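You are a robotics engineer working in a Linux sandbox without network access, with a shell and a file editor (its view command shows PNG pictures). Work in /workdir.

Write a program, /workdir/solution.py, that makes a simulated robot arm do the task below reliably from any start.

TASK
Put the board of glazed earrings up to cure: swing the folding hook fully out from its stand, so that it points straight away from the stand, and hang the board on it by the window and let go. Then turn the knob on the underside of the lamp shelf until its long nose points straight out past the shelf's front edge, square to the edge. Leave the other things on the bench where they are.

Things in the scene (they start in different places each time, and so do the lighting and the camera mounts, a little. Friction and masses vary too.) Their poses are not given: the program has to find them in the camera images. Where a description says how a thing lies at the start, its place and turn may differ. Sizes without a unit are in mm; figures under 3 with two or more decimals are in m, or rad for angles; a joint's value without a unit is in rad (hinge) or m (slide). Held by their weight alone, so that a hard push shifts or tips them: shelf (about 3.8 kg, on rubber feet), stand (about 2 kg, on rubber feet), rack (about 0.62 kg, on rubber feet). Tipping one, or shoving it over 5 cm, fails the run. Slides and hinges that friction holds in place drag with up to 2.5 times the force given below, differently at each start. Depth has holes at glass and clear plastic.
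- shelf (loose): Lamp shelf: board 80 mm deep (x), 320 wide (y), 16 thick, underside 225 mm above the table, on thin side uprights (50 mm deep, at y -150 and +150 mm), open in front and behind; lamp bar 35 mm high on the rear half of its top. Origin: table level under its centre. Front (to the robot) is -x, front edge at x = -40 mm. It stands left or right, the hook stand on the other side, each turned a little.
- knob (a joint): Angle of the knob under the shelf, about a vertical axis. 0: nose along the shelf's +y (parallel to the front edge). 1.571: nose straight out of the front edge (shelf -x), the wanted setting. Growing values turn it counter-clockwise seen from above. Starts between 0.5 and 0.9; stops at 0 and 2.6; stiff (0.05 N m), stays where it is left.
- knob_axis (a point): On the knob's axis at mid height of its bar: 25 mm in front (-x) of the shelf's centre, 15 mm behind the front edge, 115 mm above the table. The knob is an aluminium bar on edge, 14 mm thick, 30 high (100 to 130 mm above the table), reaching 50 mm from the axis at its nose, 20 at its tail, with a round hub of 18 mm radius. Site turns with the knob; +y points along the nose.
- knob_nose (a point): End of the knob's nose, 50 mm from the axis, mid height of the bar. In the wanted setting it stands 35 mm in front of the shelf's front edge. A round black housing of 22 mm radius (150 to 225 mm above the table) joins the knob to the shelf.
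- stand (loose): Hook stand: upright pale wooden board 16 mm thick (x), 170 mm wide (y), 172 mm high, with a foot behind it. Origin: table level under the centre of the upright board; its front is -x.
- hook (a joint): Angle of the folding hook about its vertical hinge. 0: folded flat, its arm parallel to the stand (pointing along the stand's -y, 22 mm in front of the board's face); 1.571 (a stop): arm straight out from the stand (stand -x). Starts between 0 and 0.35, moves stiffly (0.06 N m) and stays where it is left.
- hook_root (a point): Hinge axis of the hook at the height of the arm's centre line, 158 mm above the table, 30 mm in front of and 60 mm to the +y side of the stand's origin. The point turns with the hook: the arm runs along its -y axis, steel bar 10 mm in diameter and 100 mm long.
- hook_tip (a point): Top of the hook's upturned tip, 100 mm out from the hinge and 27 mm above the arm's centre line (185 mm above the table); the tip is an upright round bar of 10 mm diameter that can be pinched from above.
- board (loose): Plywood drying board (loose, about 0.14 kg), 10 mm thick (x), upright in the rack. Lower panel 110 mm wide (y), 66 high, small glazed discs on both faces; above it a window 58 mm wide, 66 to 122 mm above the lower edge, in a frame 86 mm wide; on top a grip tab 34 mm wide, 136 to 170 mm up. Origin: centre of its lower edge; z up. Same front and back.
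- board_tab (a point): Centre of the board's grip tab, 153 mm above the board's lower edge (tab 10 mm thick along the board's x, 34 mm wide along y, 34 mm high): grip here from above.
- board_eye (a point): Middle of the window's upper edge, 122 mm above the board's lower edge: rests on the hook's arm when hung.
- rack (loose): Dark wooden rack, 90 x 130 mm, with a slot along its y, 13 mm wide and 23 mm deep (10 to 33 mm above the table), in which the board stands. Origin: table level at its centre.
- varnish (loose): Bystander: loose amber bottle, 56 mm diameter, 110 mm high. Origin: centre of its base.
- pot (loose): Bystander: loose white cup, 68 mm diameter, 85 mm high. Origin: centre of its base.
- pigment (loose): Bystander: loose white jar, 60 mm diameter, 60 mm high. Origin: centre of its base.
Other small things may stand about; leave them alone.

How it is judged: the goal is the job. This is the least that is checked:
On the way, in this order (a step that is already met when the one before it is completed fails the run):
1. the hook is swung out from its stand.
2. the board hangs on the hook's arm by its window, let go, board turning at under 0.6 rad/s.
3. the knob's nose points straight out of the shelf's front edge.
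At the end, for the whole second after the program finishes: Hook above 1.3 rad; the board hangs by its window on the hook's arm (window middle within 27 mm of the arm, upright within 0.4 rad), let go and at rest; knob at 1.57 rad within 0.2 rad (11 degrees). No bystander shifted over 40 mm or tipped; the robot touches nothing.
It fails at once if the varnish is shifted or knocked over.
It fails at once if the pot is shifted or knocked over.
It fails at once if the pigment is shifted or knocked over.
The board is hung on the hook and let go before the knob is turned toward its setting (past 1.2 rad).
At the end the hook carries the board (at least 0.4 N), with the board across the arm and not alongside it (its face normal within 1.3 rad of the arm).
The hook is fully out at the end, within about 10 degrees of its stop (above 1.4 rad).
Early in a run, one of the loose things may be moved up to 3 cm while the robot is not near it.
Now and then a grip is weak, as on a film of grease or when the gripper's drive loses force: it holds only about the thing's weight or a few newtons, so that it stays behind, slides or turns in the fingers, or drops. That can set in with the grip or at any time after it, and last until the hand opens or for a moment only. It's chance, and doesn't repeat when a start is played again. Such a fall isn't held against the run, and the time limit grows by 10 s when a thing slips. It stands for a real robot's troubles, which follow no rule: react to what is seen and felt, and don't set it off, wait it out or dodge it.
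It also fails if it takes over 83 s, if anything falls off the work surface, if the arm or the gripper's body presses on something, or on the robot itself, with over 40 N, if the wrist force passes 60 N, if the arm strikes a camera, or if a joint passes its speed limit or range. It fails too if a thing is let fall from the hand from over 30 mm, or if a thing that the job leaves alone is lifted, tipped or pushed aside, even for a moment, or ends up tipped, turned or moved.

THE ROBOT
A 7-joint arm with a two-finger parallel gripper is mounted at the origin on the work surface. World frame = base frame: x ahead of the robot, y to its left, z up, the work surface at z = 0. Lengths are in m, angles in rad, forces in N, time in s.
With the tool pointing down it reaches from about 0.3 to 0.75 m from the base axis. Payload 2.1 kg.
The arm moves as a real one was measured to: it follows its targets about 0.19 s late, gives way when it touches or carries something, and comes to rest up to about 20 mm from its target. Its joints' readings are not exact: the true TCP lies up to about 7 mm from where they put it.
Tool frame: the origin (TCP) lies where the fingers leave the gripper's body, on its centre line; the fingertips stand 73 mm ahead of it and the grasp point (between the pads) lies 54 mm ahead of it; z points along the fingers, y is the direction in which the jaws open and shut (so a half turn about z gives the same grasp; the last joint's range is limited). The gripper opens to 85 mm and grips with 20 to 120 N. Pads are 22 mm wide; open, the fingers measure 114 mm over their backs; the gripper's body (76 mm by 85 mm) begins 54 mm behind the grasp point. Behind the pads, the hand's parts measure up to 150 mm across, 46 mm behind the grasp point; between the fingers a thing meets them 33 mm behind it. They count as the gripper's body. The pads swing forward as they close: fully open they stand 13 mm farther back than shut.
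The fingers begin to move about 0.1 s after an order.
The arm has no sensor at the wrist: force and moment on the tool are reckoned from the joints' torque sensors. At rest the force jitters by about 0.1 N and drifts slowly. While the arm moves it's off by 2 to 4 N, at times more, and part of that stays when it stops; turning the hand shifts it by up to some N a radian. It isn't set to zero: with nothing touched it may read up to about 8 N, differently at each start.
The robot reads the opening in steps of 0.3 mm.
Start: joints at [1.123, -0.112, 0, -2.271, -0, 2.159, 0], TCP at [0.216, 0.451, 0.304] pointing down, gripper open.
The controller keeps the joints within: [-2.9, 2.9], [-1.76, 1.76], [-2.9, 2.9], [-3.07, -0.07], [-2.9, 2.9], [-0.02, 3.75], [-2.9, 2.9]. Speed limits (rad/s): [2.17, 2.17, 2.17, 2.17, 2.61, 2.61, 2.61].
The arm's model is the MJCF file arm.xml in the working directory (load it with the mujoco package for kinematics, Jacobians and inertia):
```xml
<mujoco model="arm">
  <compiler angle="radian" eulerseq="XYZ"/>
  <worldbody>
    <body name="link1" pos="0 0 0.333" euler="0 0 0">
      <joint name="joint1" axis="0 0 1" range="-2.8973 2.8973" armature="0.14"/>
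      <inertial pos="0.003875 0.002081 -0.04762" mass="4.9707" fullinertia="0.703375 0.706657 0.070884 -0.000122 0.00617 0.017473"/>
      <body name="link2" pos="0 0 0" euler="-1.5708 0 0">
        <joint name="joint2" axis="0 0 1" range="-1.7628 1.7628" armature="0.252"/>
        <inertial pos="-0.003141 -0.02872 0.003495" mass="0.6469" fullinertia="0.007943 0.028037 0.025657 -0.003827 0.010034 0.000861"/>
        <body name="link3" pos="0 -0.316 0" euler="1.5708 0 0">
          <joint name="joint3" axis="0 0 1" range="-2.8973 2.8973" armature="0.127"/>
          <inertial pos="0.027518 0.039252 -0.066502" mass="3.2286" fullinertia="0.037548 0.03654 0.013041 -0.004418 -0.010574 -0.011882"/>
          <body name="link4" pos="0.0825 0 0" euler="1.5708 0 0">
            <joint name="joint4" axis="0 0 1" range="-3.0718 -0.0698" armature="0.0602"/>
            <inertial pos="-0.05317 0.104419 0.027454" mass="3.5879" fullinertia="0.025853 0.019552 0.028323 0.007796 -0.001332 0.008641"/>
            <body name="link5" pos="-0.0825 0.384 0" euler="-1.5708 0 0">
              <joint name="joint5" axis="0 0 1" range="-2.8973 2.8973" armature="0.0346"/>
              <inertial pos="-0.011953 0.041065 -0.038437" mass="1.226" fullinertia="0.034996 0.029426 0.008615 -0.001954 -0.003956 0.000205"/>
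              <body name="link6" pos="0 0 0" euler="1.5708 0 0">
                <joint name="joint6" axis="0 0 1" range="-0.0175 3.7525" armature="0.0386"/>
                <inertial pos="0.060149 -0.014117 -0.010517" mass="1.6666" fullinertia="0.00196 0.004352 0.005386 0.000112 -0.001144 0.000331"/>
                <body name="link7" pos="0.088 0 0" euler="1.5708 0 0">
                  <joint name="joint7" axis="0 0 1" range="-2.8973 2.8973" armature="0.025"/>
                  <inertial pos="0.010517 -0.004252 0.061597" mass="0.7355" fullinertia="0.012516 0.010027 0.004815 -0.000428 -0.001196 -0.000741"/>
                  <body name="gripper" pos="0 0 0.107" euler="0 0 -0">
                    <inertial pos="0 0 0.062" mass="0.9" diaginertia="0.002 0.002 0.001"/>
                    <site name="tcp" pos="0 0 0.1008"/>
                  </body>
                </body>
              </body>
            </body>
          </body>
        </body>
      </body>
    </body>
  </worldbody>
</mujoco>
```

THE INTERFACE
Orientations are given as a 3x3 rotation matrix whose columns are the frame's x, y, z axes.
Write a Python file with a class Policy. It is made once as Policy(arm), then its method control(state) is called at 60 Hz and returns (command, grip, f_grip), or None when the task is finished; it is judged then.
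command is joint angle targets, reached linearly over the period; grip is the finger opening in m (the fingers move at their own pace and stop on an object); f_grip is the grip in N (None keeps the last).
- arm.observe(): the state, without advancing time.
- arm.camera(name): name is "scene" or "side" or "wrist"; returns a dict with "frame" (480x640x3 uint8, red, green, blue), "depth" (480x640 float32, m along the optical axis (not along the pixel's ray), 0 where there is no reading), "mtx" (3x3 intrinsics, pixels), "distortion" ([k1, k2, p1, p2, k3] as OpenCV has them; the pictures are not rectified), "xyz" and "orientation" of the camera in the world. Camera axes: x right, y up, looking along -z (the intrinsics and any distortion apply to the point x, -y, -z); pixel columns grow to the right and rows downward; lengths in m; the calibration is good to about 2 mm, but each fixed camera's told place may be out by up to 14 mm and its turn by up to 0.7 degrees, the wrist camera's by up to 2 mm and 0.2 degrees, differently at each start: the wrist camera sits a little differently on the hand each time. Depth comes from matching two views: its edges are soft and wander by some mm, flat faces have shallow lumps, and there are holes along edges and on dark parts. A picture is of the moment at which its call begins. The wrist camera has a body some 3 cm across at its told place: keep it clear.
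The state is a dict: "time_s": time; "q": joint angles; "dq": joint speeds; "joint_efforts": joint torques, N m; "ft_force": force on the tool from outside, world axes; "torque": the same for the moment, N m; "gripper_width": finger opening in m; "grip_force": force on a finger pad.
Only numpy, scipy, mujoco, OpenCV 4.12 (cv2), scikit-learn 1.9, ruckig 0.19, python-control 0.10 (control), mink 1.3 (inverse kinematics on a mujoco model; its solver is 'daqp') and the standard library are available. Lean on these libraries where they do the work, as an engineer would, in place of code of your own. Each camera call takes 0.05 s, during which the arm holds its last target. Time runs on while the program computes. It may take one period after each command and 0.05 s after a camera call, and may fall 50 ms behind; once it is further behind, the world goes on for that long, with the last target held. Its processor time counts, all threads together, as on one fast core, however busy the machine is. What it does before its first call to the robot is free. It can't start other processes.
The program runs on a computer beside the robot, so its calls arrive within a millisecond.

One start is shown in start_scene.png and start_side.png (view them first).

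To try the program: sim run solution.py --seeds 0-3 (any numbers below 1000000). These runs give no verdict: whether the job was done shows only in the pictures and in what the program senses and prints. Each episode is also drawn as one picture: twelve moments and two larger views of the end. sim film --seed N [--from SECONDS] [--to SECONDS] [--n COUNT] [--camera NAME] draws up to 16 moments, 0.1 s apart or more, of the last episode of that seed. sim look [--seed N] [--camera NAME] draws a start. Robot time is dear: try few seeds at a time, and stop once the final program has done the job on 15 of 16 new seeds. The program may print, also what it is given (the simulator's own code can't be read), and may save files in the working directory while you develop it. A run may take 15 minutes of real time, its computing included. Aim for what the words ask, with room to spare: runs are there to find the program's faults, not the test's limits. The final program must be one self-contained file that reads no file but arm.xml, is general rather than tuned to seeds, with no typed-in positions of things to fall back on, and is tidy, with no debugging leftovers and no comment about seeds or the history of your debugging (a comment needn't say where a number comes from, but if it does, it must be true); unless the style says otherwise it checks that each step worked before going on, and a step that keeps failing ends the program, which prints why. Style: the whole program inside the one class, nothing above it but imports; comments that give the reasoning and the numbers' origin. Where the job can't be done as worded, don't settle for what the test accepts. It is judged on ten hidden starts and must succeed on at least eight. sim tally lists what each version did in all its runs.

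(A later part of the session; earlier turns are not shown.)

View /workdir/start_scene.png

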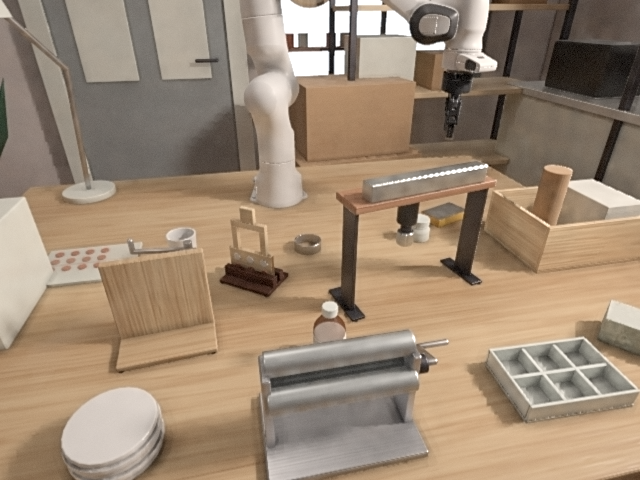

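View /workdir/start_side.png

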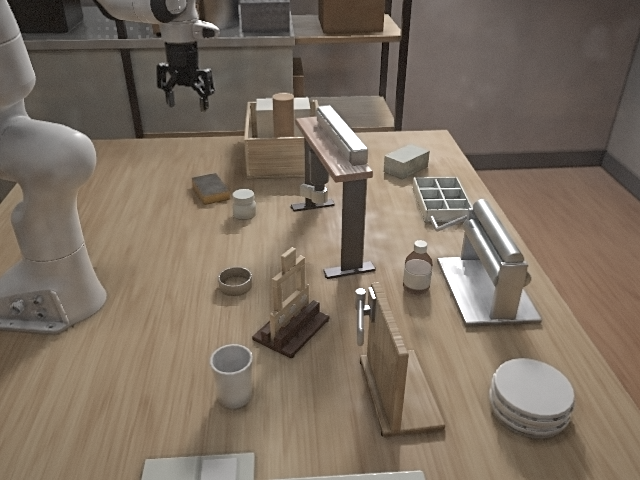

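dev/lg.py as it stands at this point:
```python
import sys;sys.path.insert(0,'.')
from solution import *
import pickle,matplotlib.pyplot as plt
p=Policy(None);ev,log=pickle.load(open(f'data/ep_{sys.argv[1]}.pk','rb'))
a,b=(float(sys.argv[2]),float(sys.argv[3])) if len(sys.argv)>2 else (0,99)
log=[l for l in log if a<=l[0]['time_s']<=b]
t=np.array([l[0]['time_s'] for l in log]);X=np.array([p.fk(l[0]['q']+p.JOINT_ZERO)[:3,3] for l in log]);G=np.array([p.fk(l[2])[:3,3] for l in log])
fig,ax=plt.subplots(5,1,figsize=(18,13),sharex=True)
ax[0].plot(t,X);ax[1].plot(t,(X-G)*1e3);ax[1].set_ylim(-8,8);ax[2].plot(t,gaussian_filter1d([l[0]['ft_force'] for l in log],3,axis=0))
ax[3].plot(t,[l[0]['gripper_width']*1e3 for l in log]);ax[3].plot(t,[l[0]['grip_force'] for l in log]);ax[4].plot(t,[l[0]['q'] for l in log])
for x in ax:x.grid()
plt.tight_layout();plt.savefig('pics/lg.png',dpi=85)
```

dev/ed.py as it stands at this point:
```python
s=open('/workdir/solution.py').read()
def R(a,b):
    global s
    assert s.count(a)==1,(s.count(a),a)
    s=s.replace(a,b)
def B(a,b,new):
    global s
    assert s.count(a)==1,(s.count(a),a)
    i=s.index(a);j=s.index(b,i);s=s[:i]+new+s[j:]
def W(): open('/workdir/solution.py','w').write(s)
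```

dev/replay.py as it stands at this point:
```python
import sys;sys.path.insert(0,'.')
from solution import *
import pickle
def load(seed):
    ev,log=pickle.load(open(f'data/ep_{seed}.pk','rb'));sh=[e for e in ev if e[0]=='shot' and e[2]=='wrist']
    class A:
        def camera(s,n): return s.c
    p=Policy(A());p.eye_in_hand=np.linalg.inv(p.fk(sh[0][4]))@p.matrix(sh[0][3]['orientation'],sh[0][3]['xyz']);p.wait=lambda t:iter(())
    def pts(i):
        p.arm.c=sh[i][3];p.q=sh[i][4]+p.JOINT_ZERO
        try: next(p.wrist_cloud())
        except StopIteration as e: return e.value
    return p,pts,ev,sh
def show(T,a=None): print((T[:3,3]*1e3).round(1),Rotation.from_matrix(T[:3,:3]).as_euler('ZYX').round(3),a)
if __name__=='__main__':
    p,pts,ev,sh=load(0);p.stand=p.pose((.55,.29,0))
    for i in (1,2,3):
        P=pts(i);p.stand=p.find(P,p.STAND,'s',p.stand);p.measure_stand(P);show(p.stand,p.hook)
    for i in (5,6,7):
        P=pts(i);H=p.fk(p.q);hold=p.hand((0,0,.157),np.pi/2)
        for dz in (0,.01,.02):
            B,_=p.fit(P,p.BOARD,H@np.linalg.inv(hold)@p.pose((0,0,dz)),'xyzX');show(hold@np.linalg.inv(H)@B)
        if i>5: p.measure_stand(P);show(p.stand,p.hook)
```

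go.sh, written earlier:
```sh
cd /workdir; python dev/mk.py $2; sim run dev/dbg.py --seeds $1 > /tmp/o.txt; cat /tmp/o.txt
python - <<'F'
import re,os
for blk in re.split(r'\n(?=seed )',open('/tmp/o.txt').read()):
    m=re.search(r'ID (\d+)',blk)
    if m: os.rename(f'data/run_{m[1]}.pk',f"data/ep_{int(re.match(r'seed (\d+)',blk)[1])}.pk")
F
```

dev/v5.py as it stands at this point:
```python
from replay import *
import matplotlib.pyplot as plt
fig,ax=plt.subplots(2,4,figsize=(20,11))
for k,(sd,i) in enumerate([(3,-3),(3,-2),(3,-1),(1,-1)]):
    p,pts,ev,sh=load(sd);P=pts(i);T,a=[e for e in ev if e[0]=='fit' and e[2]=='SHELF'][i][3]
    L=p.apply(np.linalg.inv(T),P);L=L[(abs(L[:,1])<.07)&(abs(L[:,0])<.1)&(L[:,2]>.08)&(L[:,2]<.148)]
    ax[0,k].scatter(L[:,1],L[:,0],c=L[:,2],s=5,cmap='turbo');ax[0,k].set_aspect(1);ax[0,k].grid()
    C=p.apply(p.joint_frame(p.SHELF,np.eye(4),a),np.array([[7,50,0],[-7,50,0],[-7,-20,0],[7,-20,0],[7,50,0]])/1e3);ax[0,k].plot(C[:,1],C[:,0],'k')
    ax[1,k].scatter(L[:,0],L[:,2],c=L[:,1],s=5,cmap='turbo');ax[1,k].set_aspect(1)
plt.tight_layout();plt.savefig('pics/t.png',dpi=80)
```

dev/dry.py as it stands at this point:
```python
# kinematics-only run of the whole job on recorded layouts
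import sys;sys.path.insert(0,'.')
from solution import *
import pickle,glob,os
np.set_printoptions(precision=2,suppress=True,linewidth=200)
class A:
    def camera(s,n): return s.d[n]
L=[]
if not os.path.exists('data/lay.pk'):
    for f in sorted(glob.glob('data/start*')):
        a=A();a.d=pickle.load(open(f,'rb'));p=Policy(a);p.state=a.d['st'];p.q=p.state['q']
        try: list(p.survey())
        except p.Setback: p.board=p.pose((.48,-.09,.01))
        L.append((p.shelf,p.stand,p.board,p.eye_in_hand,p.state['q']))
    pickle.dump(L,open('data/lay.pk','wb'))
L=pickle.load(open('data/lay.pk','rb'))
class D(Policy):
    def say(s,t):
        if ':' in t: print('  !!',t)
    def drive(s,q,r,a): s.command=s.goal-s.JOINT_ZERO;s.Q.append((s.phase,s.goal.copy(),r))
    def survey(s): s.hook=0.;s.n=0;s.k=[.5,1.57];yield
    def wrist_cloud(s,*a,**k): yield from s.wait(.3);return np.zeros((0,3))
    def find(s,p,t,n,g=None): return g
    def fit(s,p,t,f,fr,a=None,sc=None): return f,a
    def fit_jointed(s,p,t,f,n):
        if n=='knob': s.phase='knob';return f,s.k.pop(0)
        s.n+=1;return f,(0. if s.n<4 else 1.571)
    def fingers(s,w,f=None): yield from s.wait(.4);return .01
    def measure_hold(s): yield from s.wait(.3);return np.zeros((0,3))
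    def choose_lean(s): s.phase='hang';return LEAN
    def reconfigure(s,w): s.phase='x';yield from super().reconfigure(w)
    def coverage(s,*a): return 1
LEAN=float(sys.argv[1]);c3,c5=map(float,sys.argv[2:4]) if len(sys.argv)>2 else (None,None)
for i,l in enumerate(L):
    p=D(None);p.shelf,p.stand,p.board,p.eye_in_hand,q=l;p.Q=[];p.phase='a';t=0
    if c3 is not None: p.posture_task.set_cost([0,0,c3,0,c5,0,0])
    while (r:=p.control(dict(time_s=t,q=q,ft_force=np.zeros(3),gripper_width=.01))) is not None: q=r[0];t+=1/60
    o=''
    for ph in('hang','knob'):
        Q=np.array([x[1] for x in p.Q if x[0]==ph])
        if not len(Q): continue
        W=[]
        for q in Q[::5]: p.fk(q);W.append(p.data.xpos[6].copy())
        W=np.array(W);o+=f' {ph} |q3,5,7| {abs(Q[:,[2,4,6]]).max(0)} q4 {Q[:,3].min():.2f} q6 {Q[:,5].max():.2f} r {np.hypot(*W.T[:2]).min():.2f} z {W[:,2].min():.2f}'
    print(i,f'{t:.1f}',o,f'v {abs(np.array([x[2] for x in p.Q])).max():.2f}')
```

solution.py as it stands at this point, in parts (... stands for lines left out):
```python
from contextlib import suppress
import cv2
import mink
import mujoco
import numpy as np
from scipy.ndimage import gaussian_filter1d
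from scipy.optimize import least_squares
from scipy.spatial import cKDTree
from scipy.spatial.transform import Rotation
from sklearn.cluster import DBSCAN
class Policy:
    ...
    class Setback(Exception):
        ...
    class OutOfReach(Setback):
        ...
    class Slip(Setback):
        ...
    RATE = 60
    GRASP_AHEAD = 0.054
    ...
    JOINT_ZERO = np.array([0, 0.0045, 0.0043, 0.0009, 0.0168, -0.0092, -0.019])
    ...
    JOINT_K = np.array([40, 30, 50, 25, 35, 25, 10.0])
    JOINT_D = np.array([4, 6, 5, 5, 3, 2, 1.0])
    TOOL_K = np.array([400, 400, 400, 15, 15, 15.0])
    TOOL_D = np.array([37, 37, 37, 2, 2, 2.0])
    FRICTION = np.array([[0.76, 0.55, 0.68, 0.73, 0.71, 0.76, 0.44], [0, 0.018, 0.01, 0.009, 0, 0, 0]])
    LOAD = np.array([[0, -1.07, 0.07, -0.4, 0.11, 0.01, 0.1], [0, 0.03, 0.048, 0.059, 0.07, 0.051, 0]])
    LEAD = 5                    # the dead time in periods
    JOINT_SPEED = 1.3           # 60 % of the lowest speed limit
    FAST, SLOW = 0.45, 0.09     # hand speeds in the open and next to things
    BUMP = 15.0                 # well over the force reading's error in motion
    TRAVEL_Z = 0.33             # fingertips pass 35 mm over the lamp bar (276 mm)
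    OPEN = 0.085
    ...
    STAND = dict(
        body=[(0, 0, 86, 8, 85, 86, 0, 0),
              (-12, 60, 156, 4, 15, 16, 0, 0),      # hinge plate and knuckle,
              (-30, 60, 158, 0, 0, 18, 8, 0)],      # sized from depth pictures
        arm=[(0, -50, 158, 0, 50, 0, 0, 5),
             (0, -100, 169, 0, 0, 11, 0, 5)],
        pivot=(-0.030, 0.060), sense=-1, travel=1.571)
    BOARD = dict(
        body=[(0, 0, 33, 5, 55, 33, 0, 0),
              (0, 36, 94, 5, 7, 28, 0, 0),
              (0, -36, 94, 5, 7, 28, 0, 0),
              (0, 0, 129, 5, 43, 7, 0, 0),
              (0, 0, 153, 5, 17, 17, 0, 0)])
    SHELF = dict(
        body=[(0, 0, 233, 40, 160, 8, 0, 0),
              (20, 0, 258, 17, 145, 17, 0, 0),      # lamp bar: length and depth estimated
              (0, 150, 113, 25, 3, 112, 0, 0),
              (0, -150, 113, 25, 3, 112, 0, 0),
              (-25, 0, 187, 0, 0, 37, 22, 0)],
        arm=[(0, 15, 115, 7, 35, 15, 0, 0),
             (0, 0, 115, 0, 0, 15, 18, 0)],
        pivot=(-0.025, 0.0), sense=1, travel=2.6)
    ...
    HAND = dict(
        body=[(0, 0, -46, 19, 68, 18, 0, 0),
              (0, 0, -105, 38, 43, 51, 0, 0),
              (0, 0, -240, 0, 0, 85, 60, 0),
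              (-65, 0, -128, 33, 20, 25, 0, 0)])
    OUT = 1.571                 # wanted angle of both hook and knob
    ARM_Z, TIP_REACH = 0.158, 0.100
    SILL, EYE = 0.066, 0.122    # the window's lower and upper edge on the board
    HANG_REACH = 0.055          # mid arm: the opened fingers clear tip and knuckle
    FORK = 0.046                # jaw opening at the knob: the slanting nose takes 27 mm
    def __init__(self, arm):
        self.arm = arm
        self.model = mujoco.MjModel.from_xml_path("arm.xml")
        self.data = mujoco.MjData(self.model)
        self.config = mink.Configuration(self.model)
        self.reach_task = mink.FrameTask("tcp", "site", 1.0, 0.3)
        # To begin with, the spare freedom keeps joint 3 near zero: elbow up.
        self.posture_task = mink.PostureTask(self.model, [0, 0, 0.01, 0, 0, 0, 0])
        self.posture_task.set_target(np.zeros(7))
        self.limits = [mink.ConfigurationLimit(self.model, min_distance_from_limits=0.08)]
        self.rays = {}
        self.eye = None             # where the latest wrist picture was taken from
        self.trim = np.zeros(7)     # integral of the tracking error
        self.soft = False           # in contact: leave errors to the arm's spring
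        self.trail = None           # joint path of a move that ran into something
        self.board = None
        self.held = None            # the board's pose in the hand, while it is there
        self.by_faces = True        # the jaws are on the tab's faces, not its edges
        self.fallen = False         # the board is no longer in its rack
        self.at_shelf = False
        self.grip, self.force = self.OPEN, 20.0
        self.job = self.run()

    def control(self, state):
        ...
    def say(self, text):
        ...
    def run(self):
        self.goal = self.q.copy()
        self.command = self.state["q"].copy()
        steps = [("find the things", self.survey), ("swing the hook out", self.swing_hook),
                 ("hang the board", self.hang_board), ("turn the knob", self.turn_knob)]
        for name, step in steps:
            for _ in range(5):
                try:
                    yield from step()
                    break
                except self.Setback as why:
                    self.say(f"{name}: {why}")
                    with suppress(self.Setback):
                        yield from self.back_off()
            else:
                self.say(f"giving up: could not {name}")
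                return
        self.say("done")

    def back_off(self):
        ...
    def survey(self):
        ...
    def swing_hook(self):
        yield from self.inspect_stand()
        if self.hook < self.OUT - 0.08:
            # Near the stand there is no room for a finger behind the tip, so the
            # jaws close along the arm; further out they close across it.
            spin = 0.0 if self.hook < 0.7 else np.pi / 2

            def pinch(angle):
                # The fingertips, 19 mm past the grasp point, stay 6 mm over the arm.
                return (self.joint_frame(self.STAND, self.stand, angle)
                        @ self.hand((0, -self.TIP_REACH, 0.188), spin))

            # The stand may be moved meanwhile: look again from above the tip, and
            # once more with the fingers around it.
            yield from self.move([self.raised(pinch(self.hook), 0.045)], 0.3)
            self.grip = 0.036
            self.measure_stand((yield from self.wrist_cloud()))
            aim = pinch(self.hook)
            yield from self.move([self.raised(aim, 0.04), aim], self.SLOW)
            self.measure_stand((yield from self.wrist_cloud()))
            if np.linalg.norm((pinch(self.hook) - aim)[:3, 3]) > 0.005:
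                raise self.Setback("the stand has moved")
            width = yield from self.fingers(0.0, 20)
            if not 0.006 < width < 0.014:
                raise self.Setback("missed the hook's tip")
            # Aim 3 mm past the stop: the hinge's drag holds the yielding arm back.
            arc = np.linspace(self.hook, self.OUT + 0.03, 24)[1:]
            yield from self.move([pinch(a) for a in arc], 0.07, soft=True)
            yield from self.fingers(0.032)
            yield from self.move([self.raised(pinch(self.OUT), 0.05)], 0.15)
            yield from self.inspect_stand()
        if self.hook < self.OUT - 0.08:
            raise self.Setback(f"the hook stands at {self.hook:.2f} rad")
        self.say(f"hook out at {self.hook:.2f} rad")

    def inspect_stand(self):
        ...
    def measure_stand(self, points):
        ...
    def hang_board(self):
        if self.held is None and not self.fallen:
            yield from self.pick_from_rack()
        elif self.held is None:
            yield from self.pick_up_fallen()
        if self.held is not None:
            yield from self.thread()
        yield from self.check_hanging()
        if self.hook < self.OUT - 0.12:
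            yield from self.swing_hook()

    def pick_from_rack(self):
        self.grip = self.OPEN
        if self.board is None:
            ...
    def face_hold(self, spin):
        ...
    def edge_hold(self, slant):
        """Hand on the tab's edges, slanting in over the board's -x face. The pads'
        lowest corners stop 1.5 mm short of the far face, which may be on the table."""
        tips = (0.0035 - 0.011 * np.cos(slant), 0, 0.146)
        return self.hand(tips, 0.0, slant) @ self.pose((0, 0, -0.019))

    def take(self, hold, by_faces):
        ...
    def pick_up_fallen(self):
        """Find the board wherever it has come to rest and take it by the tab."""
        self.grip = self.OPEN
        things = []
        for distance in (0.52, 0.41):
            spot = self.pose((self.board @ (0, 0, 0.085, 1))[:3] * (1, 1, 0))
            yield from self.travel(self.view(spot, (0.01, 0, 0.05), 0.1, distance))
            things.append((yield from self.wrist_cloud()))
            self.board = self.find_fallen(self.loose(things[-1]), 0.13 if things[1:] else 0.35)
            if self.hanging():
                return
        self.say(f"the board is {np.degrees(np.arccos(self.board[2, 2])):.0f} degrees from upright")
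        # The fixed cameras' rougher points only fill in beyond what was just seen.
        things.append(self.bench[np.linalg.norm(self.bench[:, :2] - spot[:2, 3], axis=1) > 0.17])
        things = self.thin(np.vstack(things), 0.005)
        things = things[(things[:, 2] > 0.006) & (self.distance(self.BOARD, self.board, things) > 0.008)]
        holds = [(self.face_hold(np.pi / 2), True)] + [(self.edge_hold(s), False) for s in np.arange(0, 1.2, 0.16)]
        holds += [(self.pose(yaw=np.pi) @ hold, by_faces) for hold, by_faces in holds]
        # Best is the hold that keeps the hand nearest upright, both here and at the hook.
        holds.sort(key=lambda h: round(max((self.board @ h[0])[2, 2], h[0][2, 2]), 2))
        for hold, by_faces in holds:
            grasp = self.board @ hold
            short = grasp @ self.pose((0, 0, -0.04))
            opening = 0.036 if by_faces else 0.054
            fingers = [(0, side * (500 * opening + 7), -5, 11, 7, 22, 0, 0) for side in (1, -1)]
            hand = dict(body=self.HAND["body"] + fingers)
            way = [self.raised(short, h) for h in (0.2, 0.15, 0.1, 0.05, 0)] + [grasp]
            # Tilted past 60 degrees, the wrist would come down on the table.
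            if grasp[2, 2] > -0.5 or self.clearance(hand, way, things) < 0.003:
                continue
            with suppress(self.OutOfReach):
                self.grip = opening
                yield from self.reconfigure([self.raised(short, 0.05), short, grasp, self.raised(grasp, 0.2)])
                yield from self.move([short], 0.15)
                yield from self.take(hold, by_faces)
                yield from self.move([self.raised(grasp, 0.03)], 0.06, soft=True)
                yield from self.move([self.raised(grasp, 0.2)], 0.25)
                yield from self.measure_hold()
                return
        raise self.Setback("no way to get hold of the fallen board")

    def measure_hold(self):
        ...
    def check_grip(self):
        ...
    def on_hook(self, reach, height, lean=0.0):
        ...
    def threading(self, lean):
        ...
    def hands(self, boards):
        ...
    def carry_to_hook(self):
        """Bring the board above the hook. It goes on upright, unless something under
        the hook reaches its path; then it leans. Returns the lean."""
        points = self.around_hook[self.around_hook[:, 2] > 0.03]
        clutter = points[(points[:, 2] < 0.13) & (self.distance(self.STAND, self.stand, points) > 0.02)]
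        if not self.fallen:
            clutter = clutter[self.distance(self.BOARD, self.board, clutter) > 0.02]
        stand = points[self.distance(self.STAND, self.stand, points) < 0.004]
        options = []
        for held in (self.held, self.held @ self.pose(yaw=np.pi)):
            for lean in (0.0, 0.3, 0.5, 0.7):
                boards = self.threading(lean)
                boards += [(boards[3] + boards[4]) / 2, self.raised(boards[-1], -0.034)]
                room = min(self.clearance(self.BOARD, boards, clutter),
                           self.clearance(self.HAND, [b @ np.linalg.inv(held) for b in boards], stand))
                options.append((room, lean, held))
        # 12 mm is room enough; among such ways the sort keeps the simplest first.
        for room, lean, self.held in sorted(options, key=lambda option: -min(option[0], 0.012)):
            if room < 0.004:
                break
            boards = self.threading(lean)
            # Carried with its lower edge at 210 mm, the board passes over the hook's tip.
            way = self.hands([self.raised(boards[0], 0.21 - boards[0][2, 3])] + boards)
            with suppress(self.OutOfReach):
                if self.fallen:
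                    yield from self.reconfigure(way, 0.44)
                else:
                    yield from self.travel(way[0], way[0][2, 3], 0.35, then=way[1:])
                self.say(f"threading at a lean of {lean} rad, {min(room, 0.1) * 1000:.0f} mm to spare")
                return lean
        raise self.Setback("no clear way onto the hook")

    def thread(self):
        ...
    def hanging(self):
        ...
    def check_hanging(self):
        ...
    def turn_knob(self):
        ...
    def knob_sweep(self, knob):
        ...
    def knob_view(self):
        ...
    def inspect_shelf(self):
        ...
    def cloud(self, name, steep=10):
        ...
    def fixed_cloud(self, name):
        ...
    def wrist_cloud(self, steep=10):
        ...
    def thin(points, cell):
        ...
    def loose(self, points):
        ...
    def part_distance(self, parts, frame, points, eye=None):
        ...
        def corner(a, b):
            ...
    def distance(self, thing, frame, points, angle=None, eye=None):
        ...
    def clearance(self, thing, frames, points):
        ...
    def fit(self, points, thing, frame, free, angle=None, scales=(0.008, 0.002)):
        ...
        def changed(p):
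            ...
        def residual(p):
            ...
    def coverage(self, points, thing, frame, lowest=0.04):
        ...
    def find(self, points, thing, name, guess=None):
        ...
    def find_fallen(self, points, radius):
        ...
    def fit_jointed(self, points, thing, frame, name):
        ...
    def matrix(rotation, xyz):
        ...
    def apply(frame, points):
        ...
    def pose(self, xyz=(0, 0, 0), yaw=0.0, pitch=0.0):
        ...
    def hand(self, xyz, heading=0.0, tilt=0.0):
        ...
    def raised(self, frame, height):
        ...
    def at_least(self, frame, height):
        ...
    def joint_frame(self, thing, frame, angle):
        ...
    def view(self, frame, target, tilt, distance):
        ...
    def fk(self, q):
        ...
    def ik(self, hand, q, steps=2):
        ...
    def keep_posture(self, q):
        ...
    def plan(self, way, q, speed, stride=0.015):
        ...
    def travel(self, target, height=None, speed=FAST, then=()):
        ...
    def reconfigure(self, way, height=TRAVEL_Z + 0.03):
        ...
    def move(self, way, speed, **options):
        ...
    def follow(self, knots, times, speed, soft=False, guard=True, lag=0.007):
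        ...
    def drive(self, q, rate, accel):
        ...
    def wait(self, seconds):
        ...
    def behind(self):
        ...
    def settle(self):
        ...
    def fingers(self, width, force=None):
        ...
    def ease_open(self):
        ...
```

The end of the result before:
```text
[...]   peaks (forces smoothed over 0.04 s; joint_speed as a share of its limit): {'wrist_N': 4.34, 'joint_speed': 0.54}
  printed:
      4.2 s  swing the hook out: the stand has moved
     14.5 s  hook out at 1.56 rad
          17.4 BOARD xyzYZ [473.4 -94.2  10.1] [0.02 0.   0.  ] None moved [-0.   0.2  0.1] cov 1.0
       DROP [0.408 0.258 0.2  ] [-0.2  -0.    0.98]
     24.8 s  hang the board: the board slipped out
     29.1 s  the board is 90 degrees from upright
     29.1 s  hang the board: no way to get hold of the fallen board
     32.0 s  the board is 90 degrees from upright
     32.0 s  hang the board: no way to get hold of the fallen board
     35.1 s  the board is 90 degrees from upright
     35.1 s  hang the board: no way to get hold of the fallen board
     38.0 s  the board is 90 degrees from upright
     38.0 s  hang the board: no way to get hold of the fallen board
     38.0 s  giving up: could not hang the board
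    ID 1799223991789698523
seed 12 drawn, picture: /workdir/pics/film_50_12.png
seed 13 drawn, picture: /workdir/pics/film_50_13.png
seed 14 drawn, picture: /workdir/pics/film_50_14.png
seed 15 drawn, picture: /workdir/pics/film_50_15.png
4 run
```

```bash
cd /workdir; python - <<'E'
import pickle,cv2,numpy as np
ims=[]
for sd,ts in ((12,[23.4]),(13,[23.5]),(15,[29.1]),(14,[23.6,41.0,43.2,44.5,48.3])):
    ev,_=pickle.load(open(f'data/ep_{sd}.pk','rb'));sh=[e for e in ev if e[0]=='shot' and e[2]=='wrist']
    for t in ts:
        e=min(sh,key=lambda e:abs(e[1]-t));im=e[3]['frame'][...,::-1].copy();cv2.putText(im,f'{sd} {e[1]:.1f}',(5,25),0,.8,(255,255,255),2);ims.append(im)
ims.append(ims[0]*0)
cv2.imwrite('pics/t.png',np.vstack([np.hstack(ims[i:i+3]) for i in (0,3,6)]))
E
grep -A40 "seed 14" /tmp/o.txt | head -40; python dev/lg.py 14 22 46
```

View /workdir/pics/t.png

View /workdir/pics/lg.png

```text
seed 14: ran (56.83 s, 2.29 s of it while the program computed)
  peaks (forces smoothed over 0.04 s; joint_speed as a share of its limit): {'wrist_N': 12.6, 'joint_speed': 0.6}
  printed:
          3.0 STAND xyzZa [ 664.2 -248.3   -0.9] [0.091 0.    0.   ] 0.342 moved [-0.1  1.5  0. ] cov 0.79
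          4.1 STAND xyzZa [ 664.6 -248.5   -0.8] [0.088 0.    0.   ] 0.343 moved [-0.   5.4 -0. ] cov 0.75
          5.2 STAND xyzZa [ 664.5 -248.8   -0.9] [0.087 0.    0.   ] 0.346 moved [-0.   3.2  0. ] cov 0.7
          11.3 STAND xyzZa [ 664.1 -246.7   -0.7] [0.082 0.    0.   ] 1.561 moved [0.  0.1 0.2] cov 0.87
     11.3 s  hook out at 1.56 rad
          12.8 BOARD xyzYZ [525.  -29.8   9.3] [ 0.113  0.004 -0.   ] None moved [-0.4  0.2 -0.7] cov 1.0
       DROP [ 0.513 -0.109  0.2  ] [0.2  0.01 0.98]
     19.6 s  hang the board: the board slipped out
     23.6 s  the board is 9 degrees from upright
     32.4 s  threading at a lean of 0.0 rad, 44 mm to spare
          32.5 STAND xyzZa [ 661.5 -248.4    1.2] [0.084 0.    0.   ] 1.464 moved [ 0.2 -0.2  0.1] cov 0.85
          34.1 STAND xyzZa [ 661.4 -249.4    1.2] [0.081 0.    0.   ] 1.461 moved [-0.  -0.1  2.2] cov 0.75
          41.0 BOARD xyzXYZ [ 572.7 -201.5   42.1] [0.191 0.004 0.001] None moved [ 0.3  1.  -1.2] cov 1.0
          41.0 STAND xyzZa [ 664.2 -246.6    1.1] [0.08 0.   0.  ] 1.447 moved [-0.1  0.9  0. ] cov 0.67
     41.0 s  board hangs, hook at 1.45 rad
          42.3 STAND xyzZa [ 664.5 -247.5    2.1] [0.083 0.    0.   ] 1.474 moved [-0.   0.7  0. ] cov 0.85
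          43.3 STAND xyzZa [ 664.2 -247.4    1.9] [0.08 0.   0.  ] 1.454 moved [-0.   0.2  0.9] cov 0.44
          44.5 STAND xyzZa [ 664.1 -249.1   11.9] [0.092 0.    0.   ] 1.492 moved [-0.4 -1.7 10. ] cov 0.07
     44.5 s  hang the board: the stand has moved
     48.3 s  the board is 0 degrees from upright
     55.2 s  hang the board: no clear way onto the hook
     55.2 s  hang the board: no clear way onto the hook
     55.2 s  hang the board: no clear way onto the hook
     55.2 s  giving up: could not hang the board
    ID 1799223991775111871
seed 15: ran (39.71 s, 3.46 s of it while the program computed)
  peaks (forces smoothed over 0.04 s; joint_speed as a share of its limit): {'wrist_N': 4.34, 'joint_speed': 0.54}
  printed:
          1.9 STAND xyzZa [527.3 269.1   0. ] [-0.06  0.    0.  ] 0.193 moved [0.  2.2 0. ] cov 0.8
          3.0 STAND xyzZa [ 5.271e+02  2.683e+02 -1.000e-01] [-0.061  0.     0.   ] 0.193 moved [-0.  5.  0.] cov 0.68
          4.2 STAND xyzZa [ 5.463e+02  2.842e+02 -2.000e-01] [-0.06  0.    0.  ] 0.185 moved [-0.   5.2  0.5] cov 0.7
      4.2 s  swing the hook out: the stand has moved
          6.0 STAND xyzZa [546.6 284.9   0. ] [-0.059  0.     0.   ] 0.179 moved [-0.   4.4  0.1] cov 0.8
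          7.2 STAND xyzZa [546.5 284.2  -0. ] [-0.06  0.    0.  ] 0.185 moved [-0.1  3.4  0.1] cov 0.68
          8.3 STAND xyzZa [ 5.463e+02  2.842e+02 -1.000e-01] [-0.061  0.     0.   ] 0.182 moved [-0.1  1.9  0.1] cov 0.72
          14.5 STAND xyzZa [5.467e+02 2.848e+02 1.000e-01] [-0.06  0.    0.  ] 1.56 moved [ 0.  -0.9 -0.1] cov 0.87
     14.5 s  hook out at 1.56 rad
```

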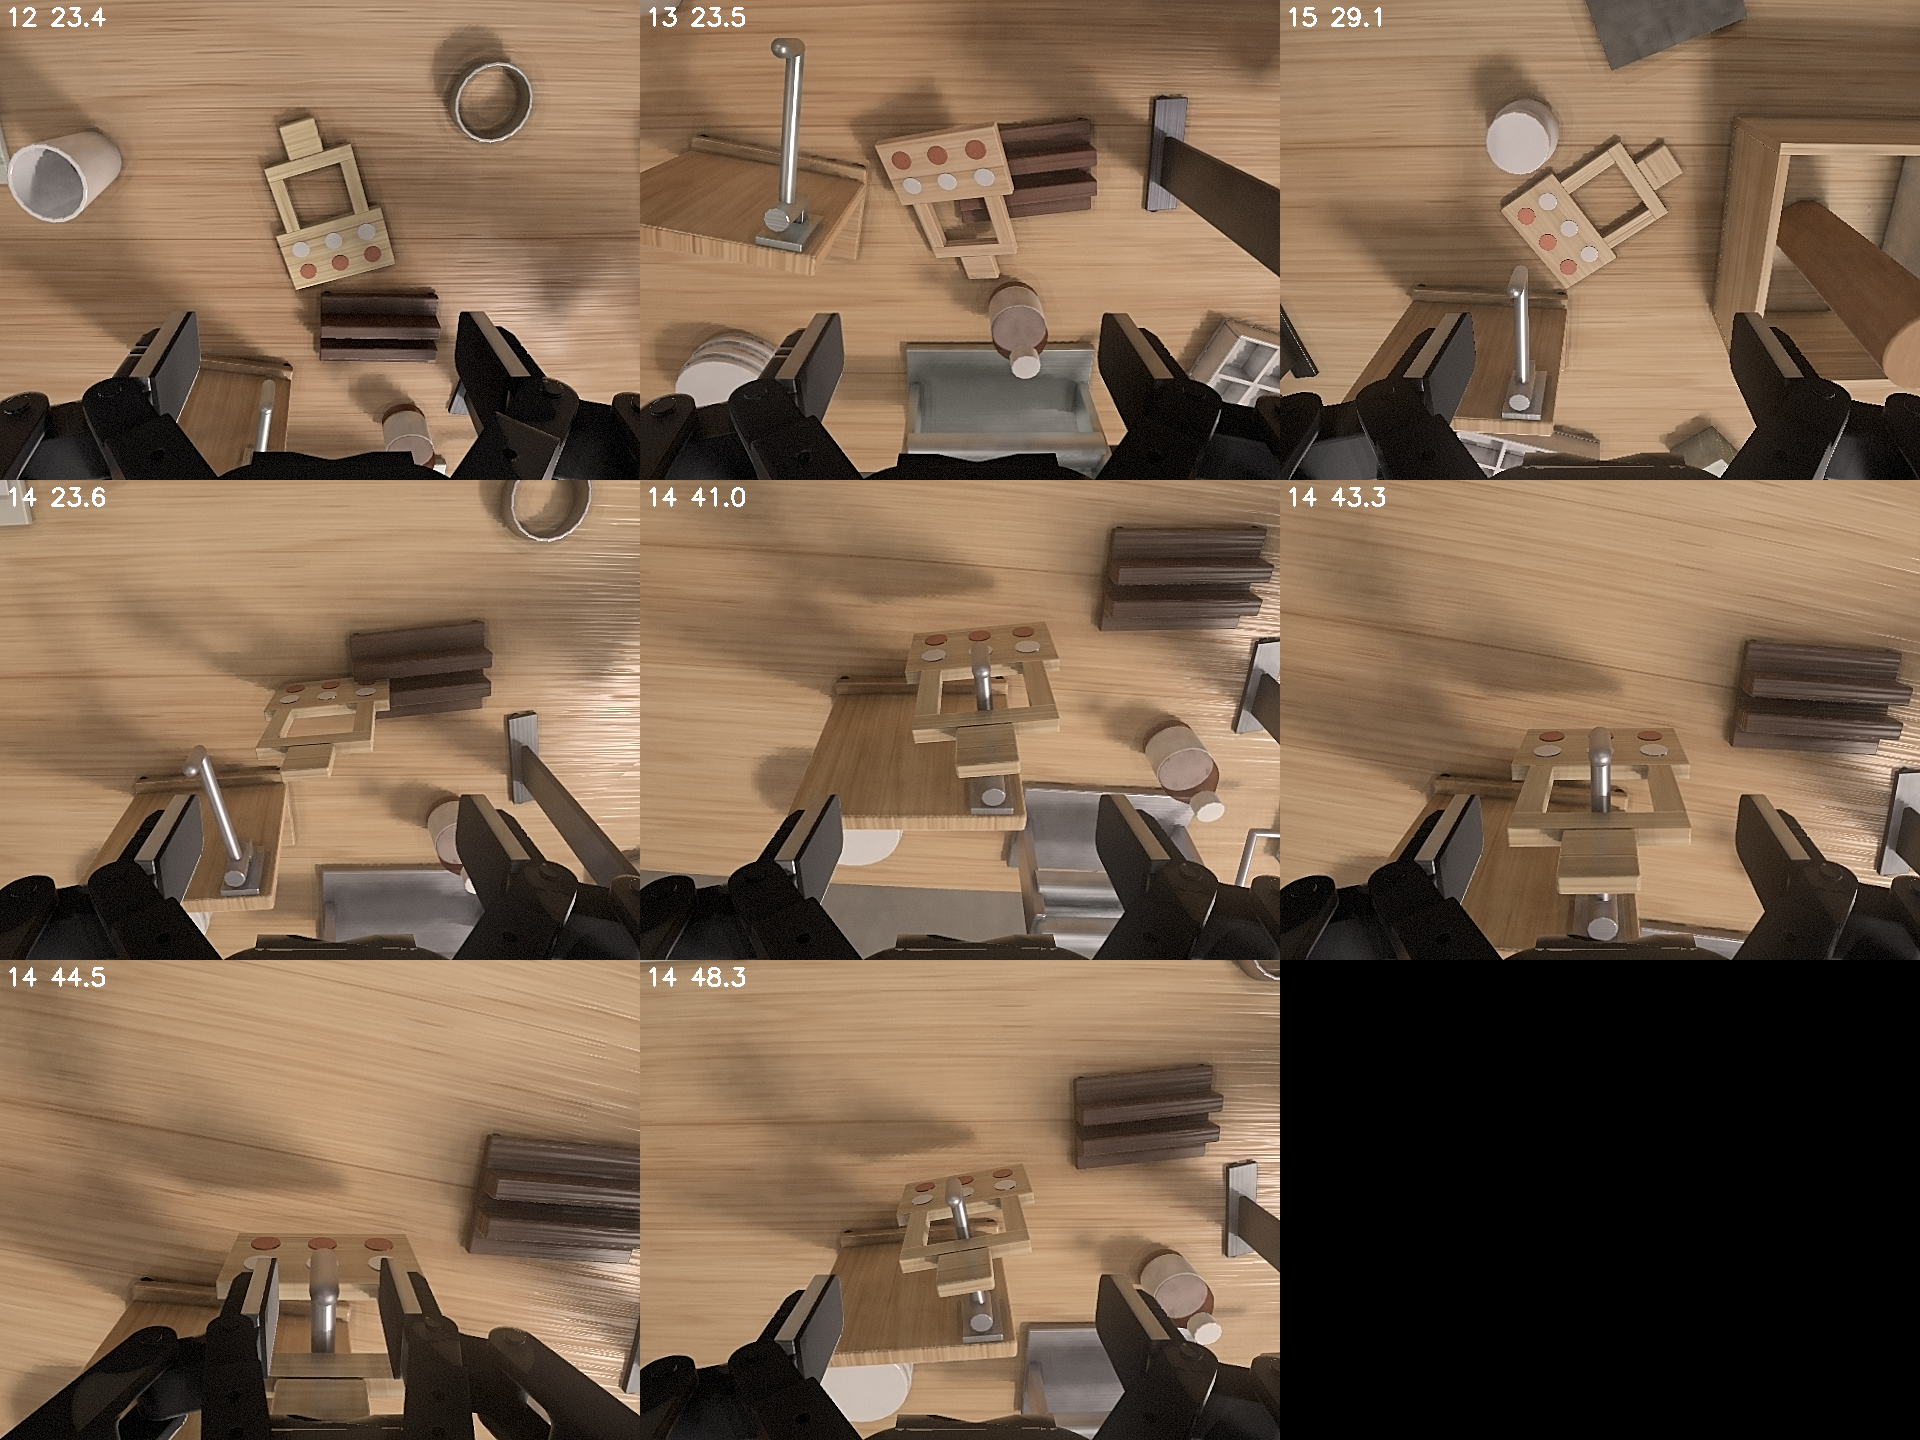

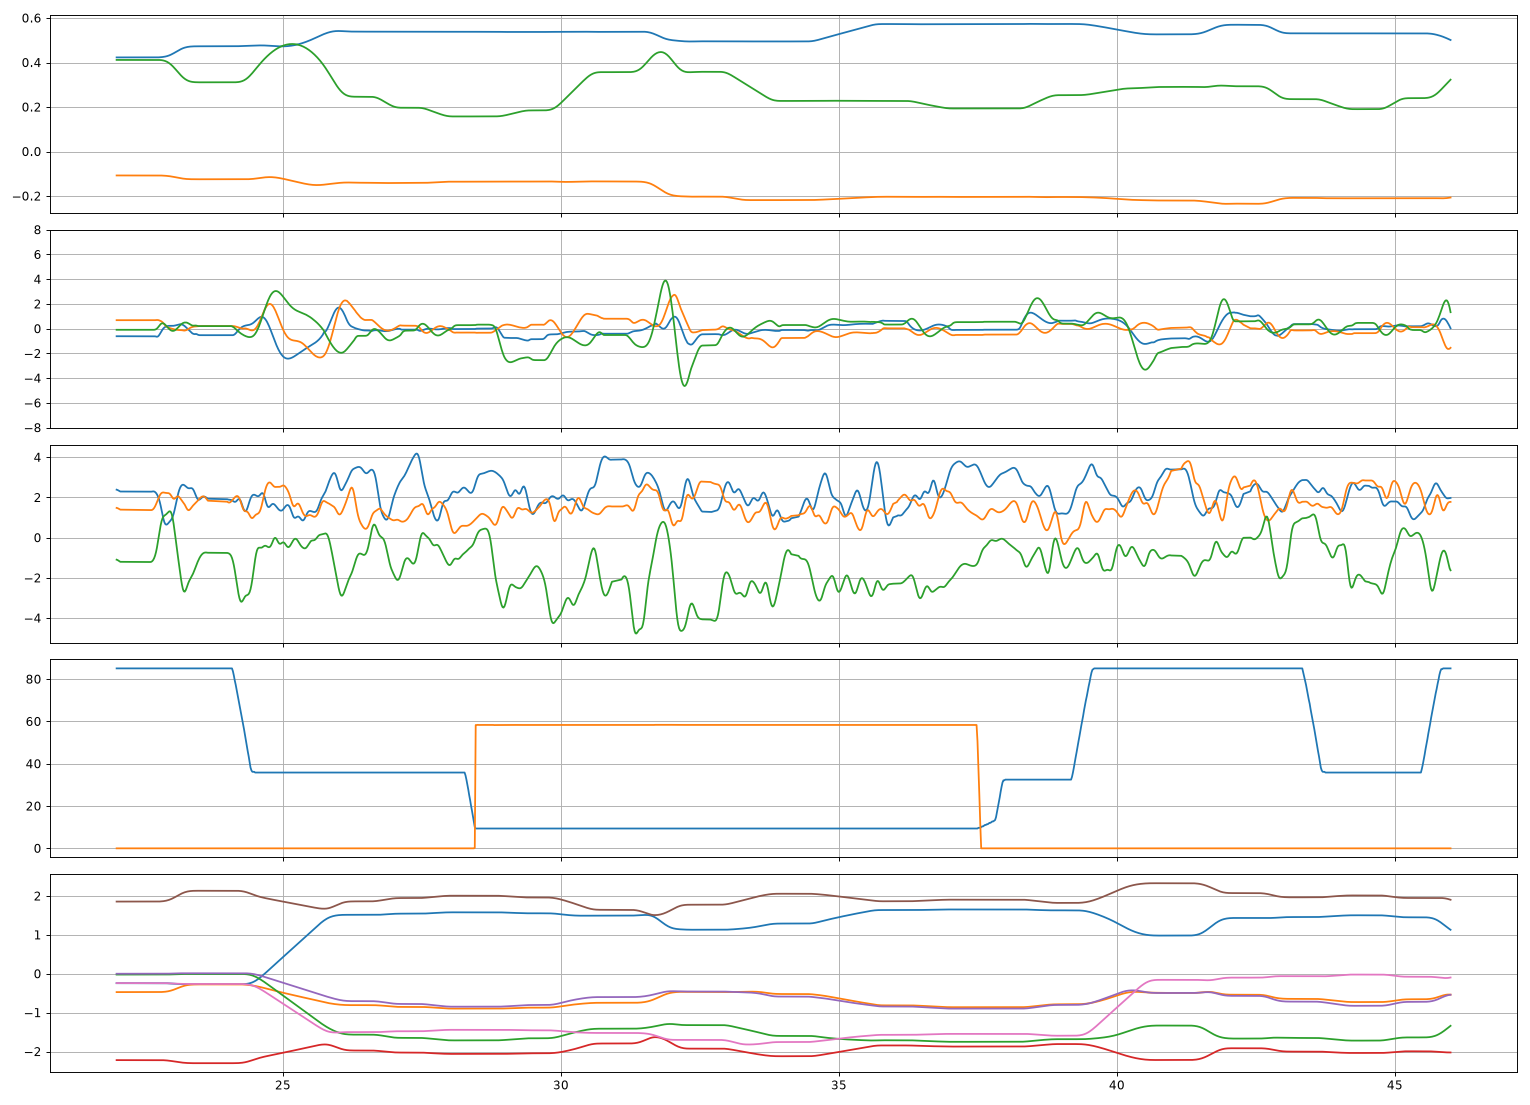

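```bash
cd /workdir; cat > dev/e7.py <<'E'
from ed import *
R('''        tips = (0.0035 - 0.011 * np.cos(slant), 0, 0.146)
''','''        # The more it slants, the higher up the tab it grips, to pass over the hook's tip.
        tips = (0.0035 - 0.011 * np.cos(slant), 0, 0.140 + 0.018 * np.sin(slant) ** 2)
''')
R("np.arange(0, 1.2, 0.16)","np.arange(0, 1.6, 0.155)")
R('''        yield from self.check_hanging()
        if self.hook < self.OUT - 0.12:
            yield from self.swing_hook()
''','''        yield from self.check_hanging()

    def keep_hook_out(self):
        """A falling board can knock the hook back."""
        if self.hook < self.OUT - 0.1:
            yield from self.swing_hook()
''')
R('''                 ("hang the board", self.hang_board), ("turn the knob", self.turn_knob)]''','''                 ("hang the board", self.hang_board), ("keep the hook out", self.keep_hook_out),
                 ("turn the knob", self.turn_knob)]''')
R('''            # once more with the fingers around it.
''','''            # once more with the fingers around it, unless a hanging board is in the way.
''')
R('''            self.measure_stand((yield from self.wrist_cloud()))
            if np.linalg.norm(''','''            if not self.fallen:
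                self.measure_stand((yield from self.wrist_cloud()))
            if np.linalg.norm(''')
R("stand = points[self.distance(self.STAND, self.stand, points) < 0.004]","stand = points[self.distance(self.STAND, self.stand, points, self.hook) < 0.004]")
W()
import ed
ed.s=ed.s.replace('self.fallen','self.unracked').replace("self.unracked = False         # the","self.unracked = False       # the");W()
E
python dev/e7.py; cat > dev/t_edge.py <<'E'
from replay import *
L=pickle.load(open('data/lay.pk','rb'))
for i,l in enumerate(L):
    o=[]
    for sl in (.78,1.08,1.24,1.4,1.55):
        r=''
        for yaw in (0,np.pi):
            p=Policy(None);p.shelf,p.stand,p.board,p.eye_in_hand,q=l;p.hook=1.571
            p.goal=p.ik(p.hand((.4,0,.25)),np.array([0,-.3,0,-2.4,0,2.1,0]),20);p.follow=lambda *a:iter(())
            p.held=np.linalg.inv(p.edge_hold(sl))@p.pose(yaw=yaw);b=p.threading(0.)
            try: list(p.reconfigure(p.hands([p.raised(b[0],.21-b[0][2,3])]+b),.44));r+='AB'[yaw>0]
            except p.Setback: r+='-'
        o.append(r)
    print(i,l[1][:2,3].round(2),o)
E
OMP_NUM_THREADS=1 python dev/t_edge.py
cat > dev/t_pick.py <<'E'
from replay import *
import time
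for sd in (12,13,15):
    p,pts,ev,sh=load(sd)
    f=[e for e in ev if e[0]=='fit'];p.stand,p.hook=[e for e in f if e[2]=='STAND'][-1][3]
    p.shelf=pickle.load(open('data/lay.pk','rb'))[sd][0];p.bench=np.zeros((0,3));p.state=dict(time_s=0)
    p.board=[e for e in f if e[2]=='BOARD'][-1][3][0];C=[pts(-2),pts(-1)];p.goal=p.q
    def wc(*a,**k): return C.pop(0);yield
    p.wrist_cloud=wc;p.travel=p.follow=p.move=lambda *a,**k:iter(());p.measure_hold=lambda:iter(())
    def take(h,f): print(sd,'slant',np.arccos(-h[2,2]).round(2),f);return iter(())
    p.take=take;t=time.process_time()
    try: list(p.pick_up_fallen())
    except p.Setback as e: print(sd,e)
    print(time.process_time()-t)
E
OMP_NUM_THREADS=1 python dev/t_pick.py
```

```text
0 [0.55 0.29] ['AB', 'A-', 'A-', 'A-', 'A-']
1 [ 0.52 -0.19] ['-B', '-B', '-B', '-B', '--']
2 [0.56 0.2 ] ['AB', 'A-', 'A-', 'A-', 'A-']
3 [ 0.52 -0.34] ['AB', 'AB', 'A-', 'A-', '--']
4 [0.59 0.31] ['A-', 'A-', 'A-', 'A-', 'A-']
5 [ 0.54 -0.32] ['AB', 'AB', 'A-', 'A-', 'A-']
6 [0.6  0.32] ['A-', 'A-', 'A-', 'A-', 'A-']
7 [ 0.59 -0.3 ] ['AB', 'A-', 'A-', 'A-', 'A-']
8 [0.67 0.24] ['A-', 'A-', 'A-', 'A-', 'A-']
9 [ 0.61 -0.23] ['AB', 'A-', 'A-', 'A-', 'A-']
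10 [0.57 0.3 ] ['AB', 'A-', 'A-', 'A-', 'A-']
11 [0.59 0.31] ['A-', 'A-', 'A-', 'A-', 'A-']
12 [ 0.63 -0.21] ['A-', 'A-', 'A-', '--', '--']
13 [ 0.57 -0.22] ['AB', 'A-', '--', '--', '--']
14 [ 0.64 -0.25] ['AB', 'A-', 'A-', 'A-', '--']
15 [0.53 0.27] ['AB', 'AB', 'A-', 'A-', 'A-']
16 [0.64 0.21] ['A-', 'A-', 'A-', 'A-', 'A-']
17 [0.56 0.21] ['AB', 'A-', 'A-', 'A-', 'A-']
18 [ 0.57 -0.34] ['AB', 'A-', 'A-', 'A-', '--']
19 [ 0.63 -0.3 ] ['A-', 'A-', 'A-', 'A-', '--']
20 [ 0.58 -0.37] ['AB', 'A-', 'A-', 'A-', 'A-']
21 [0.58 0.31] ['A-', 'A-', 'A-', 'A-', 'A-']
22 [ 0.55 -0.23] ['AB', 'AB', 'AB', 'AB', 'A-']
23 [0.61 0.25] ['A-', 'A-', 'A-', 'A-', 'A-']
  0.0 s  the board is 90 degrees from upright
12 slant 1.24 False
0.955098842
  0.0 s  the board is 103 degrees from upright
13 no way to get hold of the fallen board
0.934107279
  0.0 s  the board is 90 degrees from upright
15 slant 1.55 False
1.0775966600000002
```

```bash
cd /workdir; bash dev/go.sh 12,14,15 dev/flat.txt | grep -v "^ID\|STAND\|SHELF"
```

```text
seed 12: ran (33.11 s, 1.46 s of it while the program computed)
  peaks (forces smoothed over 0.04 s; joint_speed as a share of its limit): {'wrist_N': 6.4, 'joint_speed': 0.59}
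  printed:
     11.6 s  hook out at 1.55 rad
          12.9 BOARD xyzYZ [556.8 -13.4   9.8] [-0.012  0.002  0.   ] None moved [-0.2 -0.5 -0.2] cov 1.0
       DROP [ 0.519 -0.057  0.2  ] [-0.2  -0.03  0.98]
     19.7 s  hang the board: the board slipped out
     23.4 s  the board is 90 degrees from upright
     31.2 s  hang the board: no clear way onto the hook
     31.2 s  hang the board: no clear way onto the hook
     31.2 s  hang the board: no clear way onto the hook
     31.2 s  hang the board: no clear way onto the hook
     31.2 s  giving up: could not hang the board
    ID 1799224149368461603
seed 14: ran (35.78 s, 3.11 s of it while the program computed)
  peaks (forces smoothed over 0.04 s; joint_speed as a share of its limit): {'wrist_N': 3.84, 'joint_speed': 0.6}
  printed:
     11.4 s  hook out at 1.56 rad
          13.0 BOARD xyzYZ [524.9 -30.2   9.2] [ 0.118  0.006 -0.   ] None moved [-0.6 -0.3 -0.8] cov 1.0
       DROP [ 0.513 -0.11   0.2  ] [0.2  0.01 0.98]
     19.7 s  hang the board: the board slipped out
     24.5 s  hang the board: cannot see the board
     28.0 s  hang the board: cannot see the board
     31.4 s  hang the board: cannot see the board
     34.2 s  hang the board: cannot see the board
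     34.2 s  giving up: could not hang the board
    ID 1799224149315037084
seed 15: ran (38.59 s, 3.38 s of it while the program computed)
  peaks (forces smoothed over 0.04 s; joint_speed as a share of its limit): {'wrist_N': 4.32, 'joint_speed': 0.5}
  printed:
      4.1 s  swing the hook out: the stand has moved
     14.5 s  hook out at 1.56 rad
          17.3 BOARD xyzYZ [473.3 -93.3  10.1] [ 0.02  0.   -0.  ] None moved [-0.  -0.   0.1] cov 1.0
       DROP [0.408 0.258 0.2  ] [-0.2  -0.    0.98]
     24.7 s  hang the board: the board slipped out
     29.1 s  the board is 90 degrees from upright
     29.1 s  hang the board: no way to get hold of the fallen board
     32.1 s  the board is 90 degrees from upright
     32.1 s  hang the board: no way to get hold of the fallen board
     35.1 s  the board is 90 degrees from upright
     35.1 s  hang the board: no way to get hold of the fallen board
     36.5 s  hang the board: out of reach
     36.5 s  giving up: could not hang the board
    ID 1799224149363060495
seed 12 drawn, picture: /workdir/pics/film_53_12.png
seed 14 drawn, picture: /workdir/pics/film_53_14.png
seed 15 drawn, picture: /workdir/pics/film_53_15.png
3 run
```

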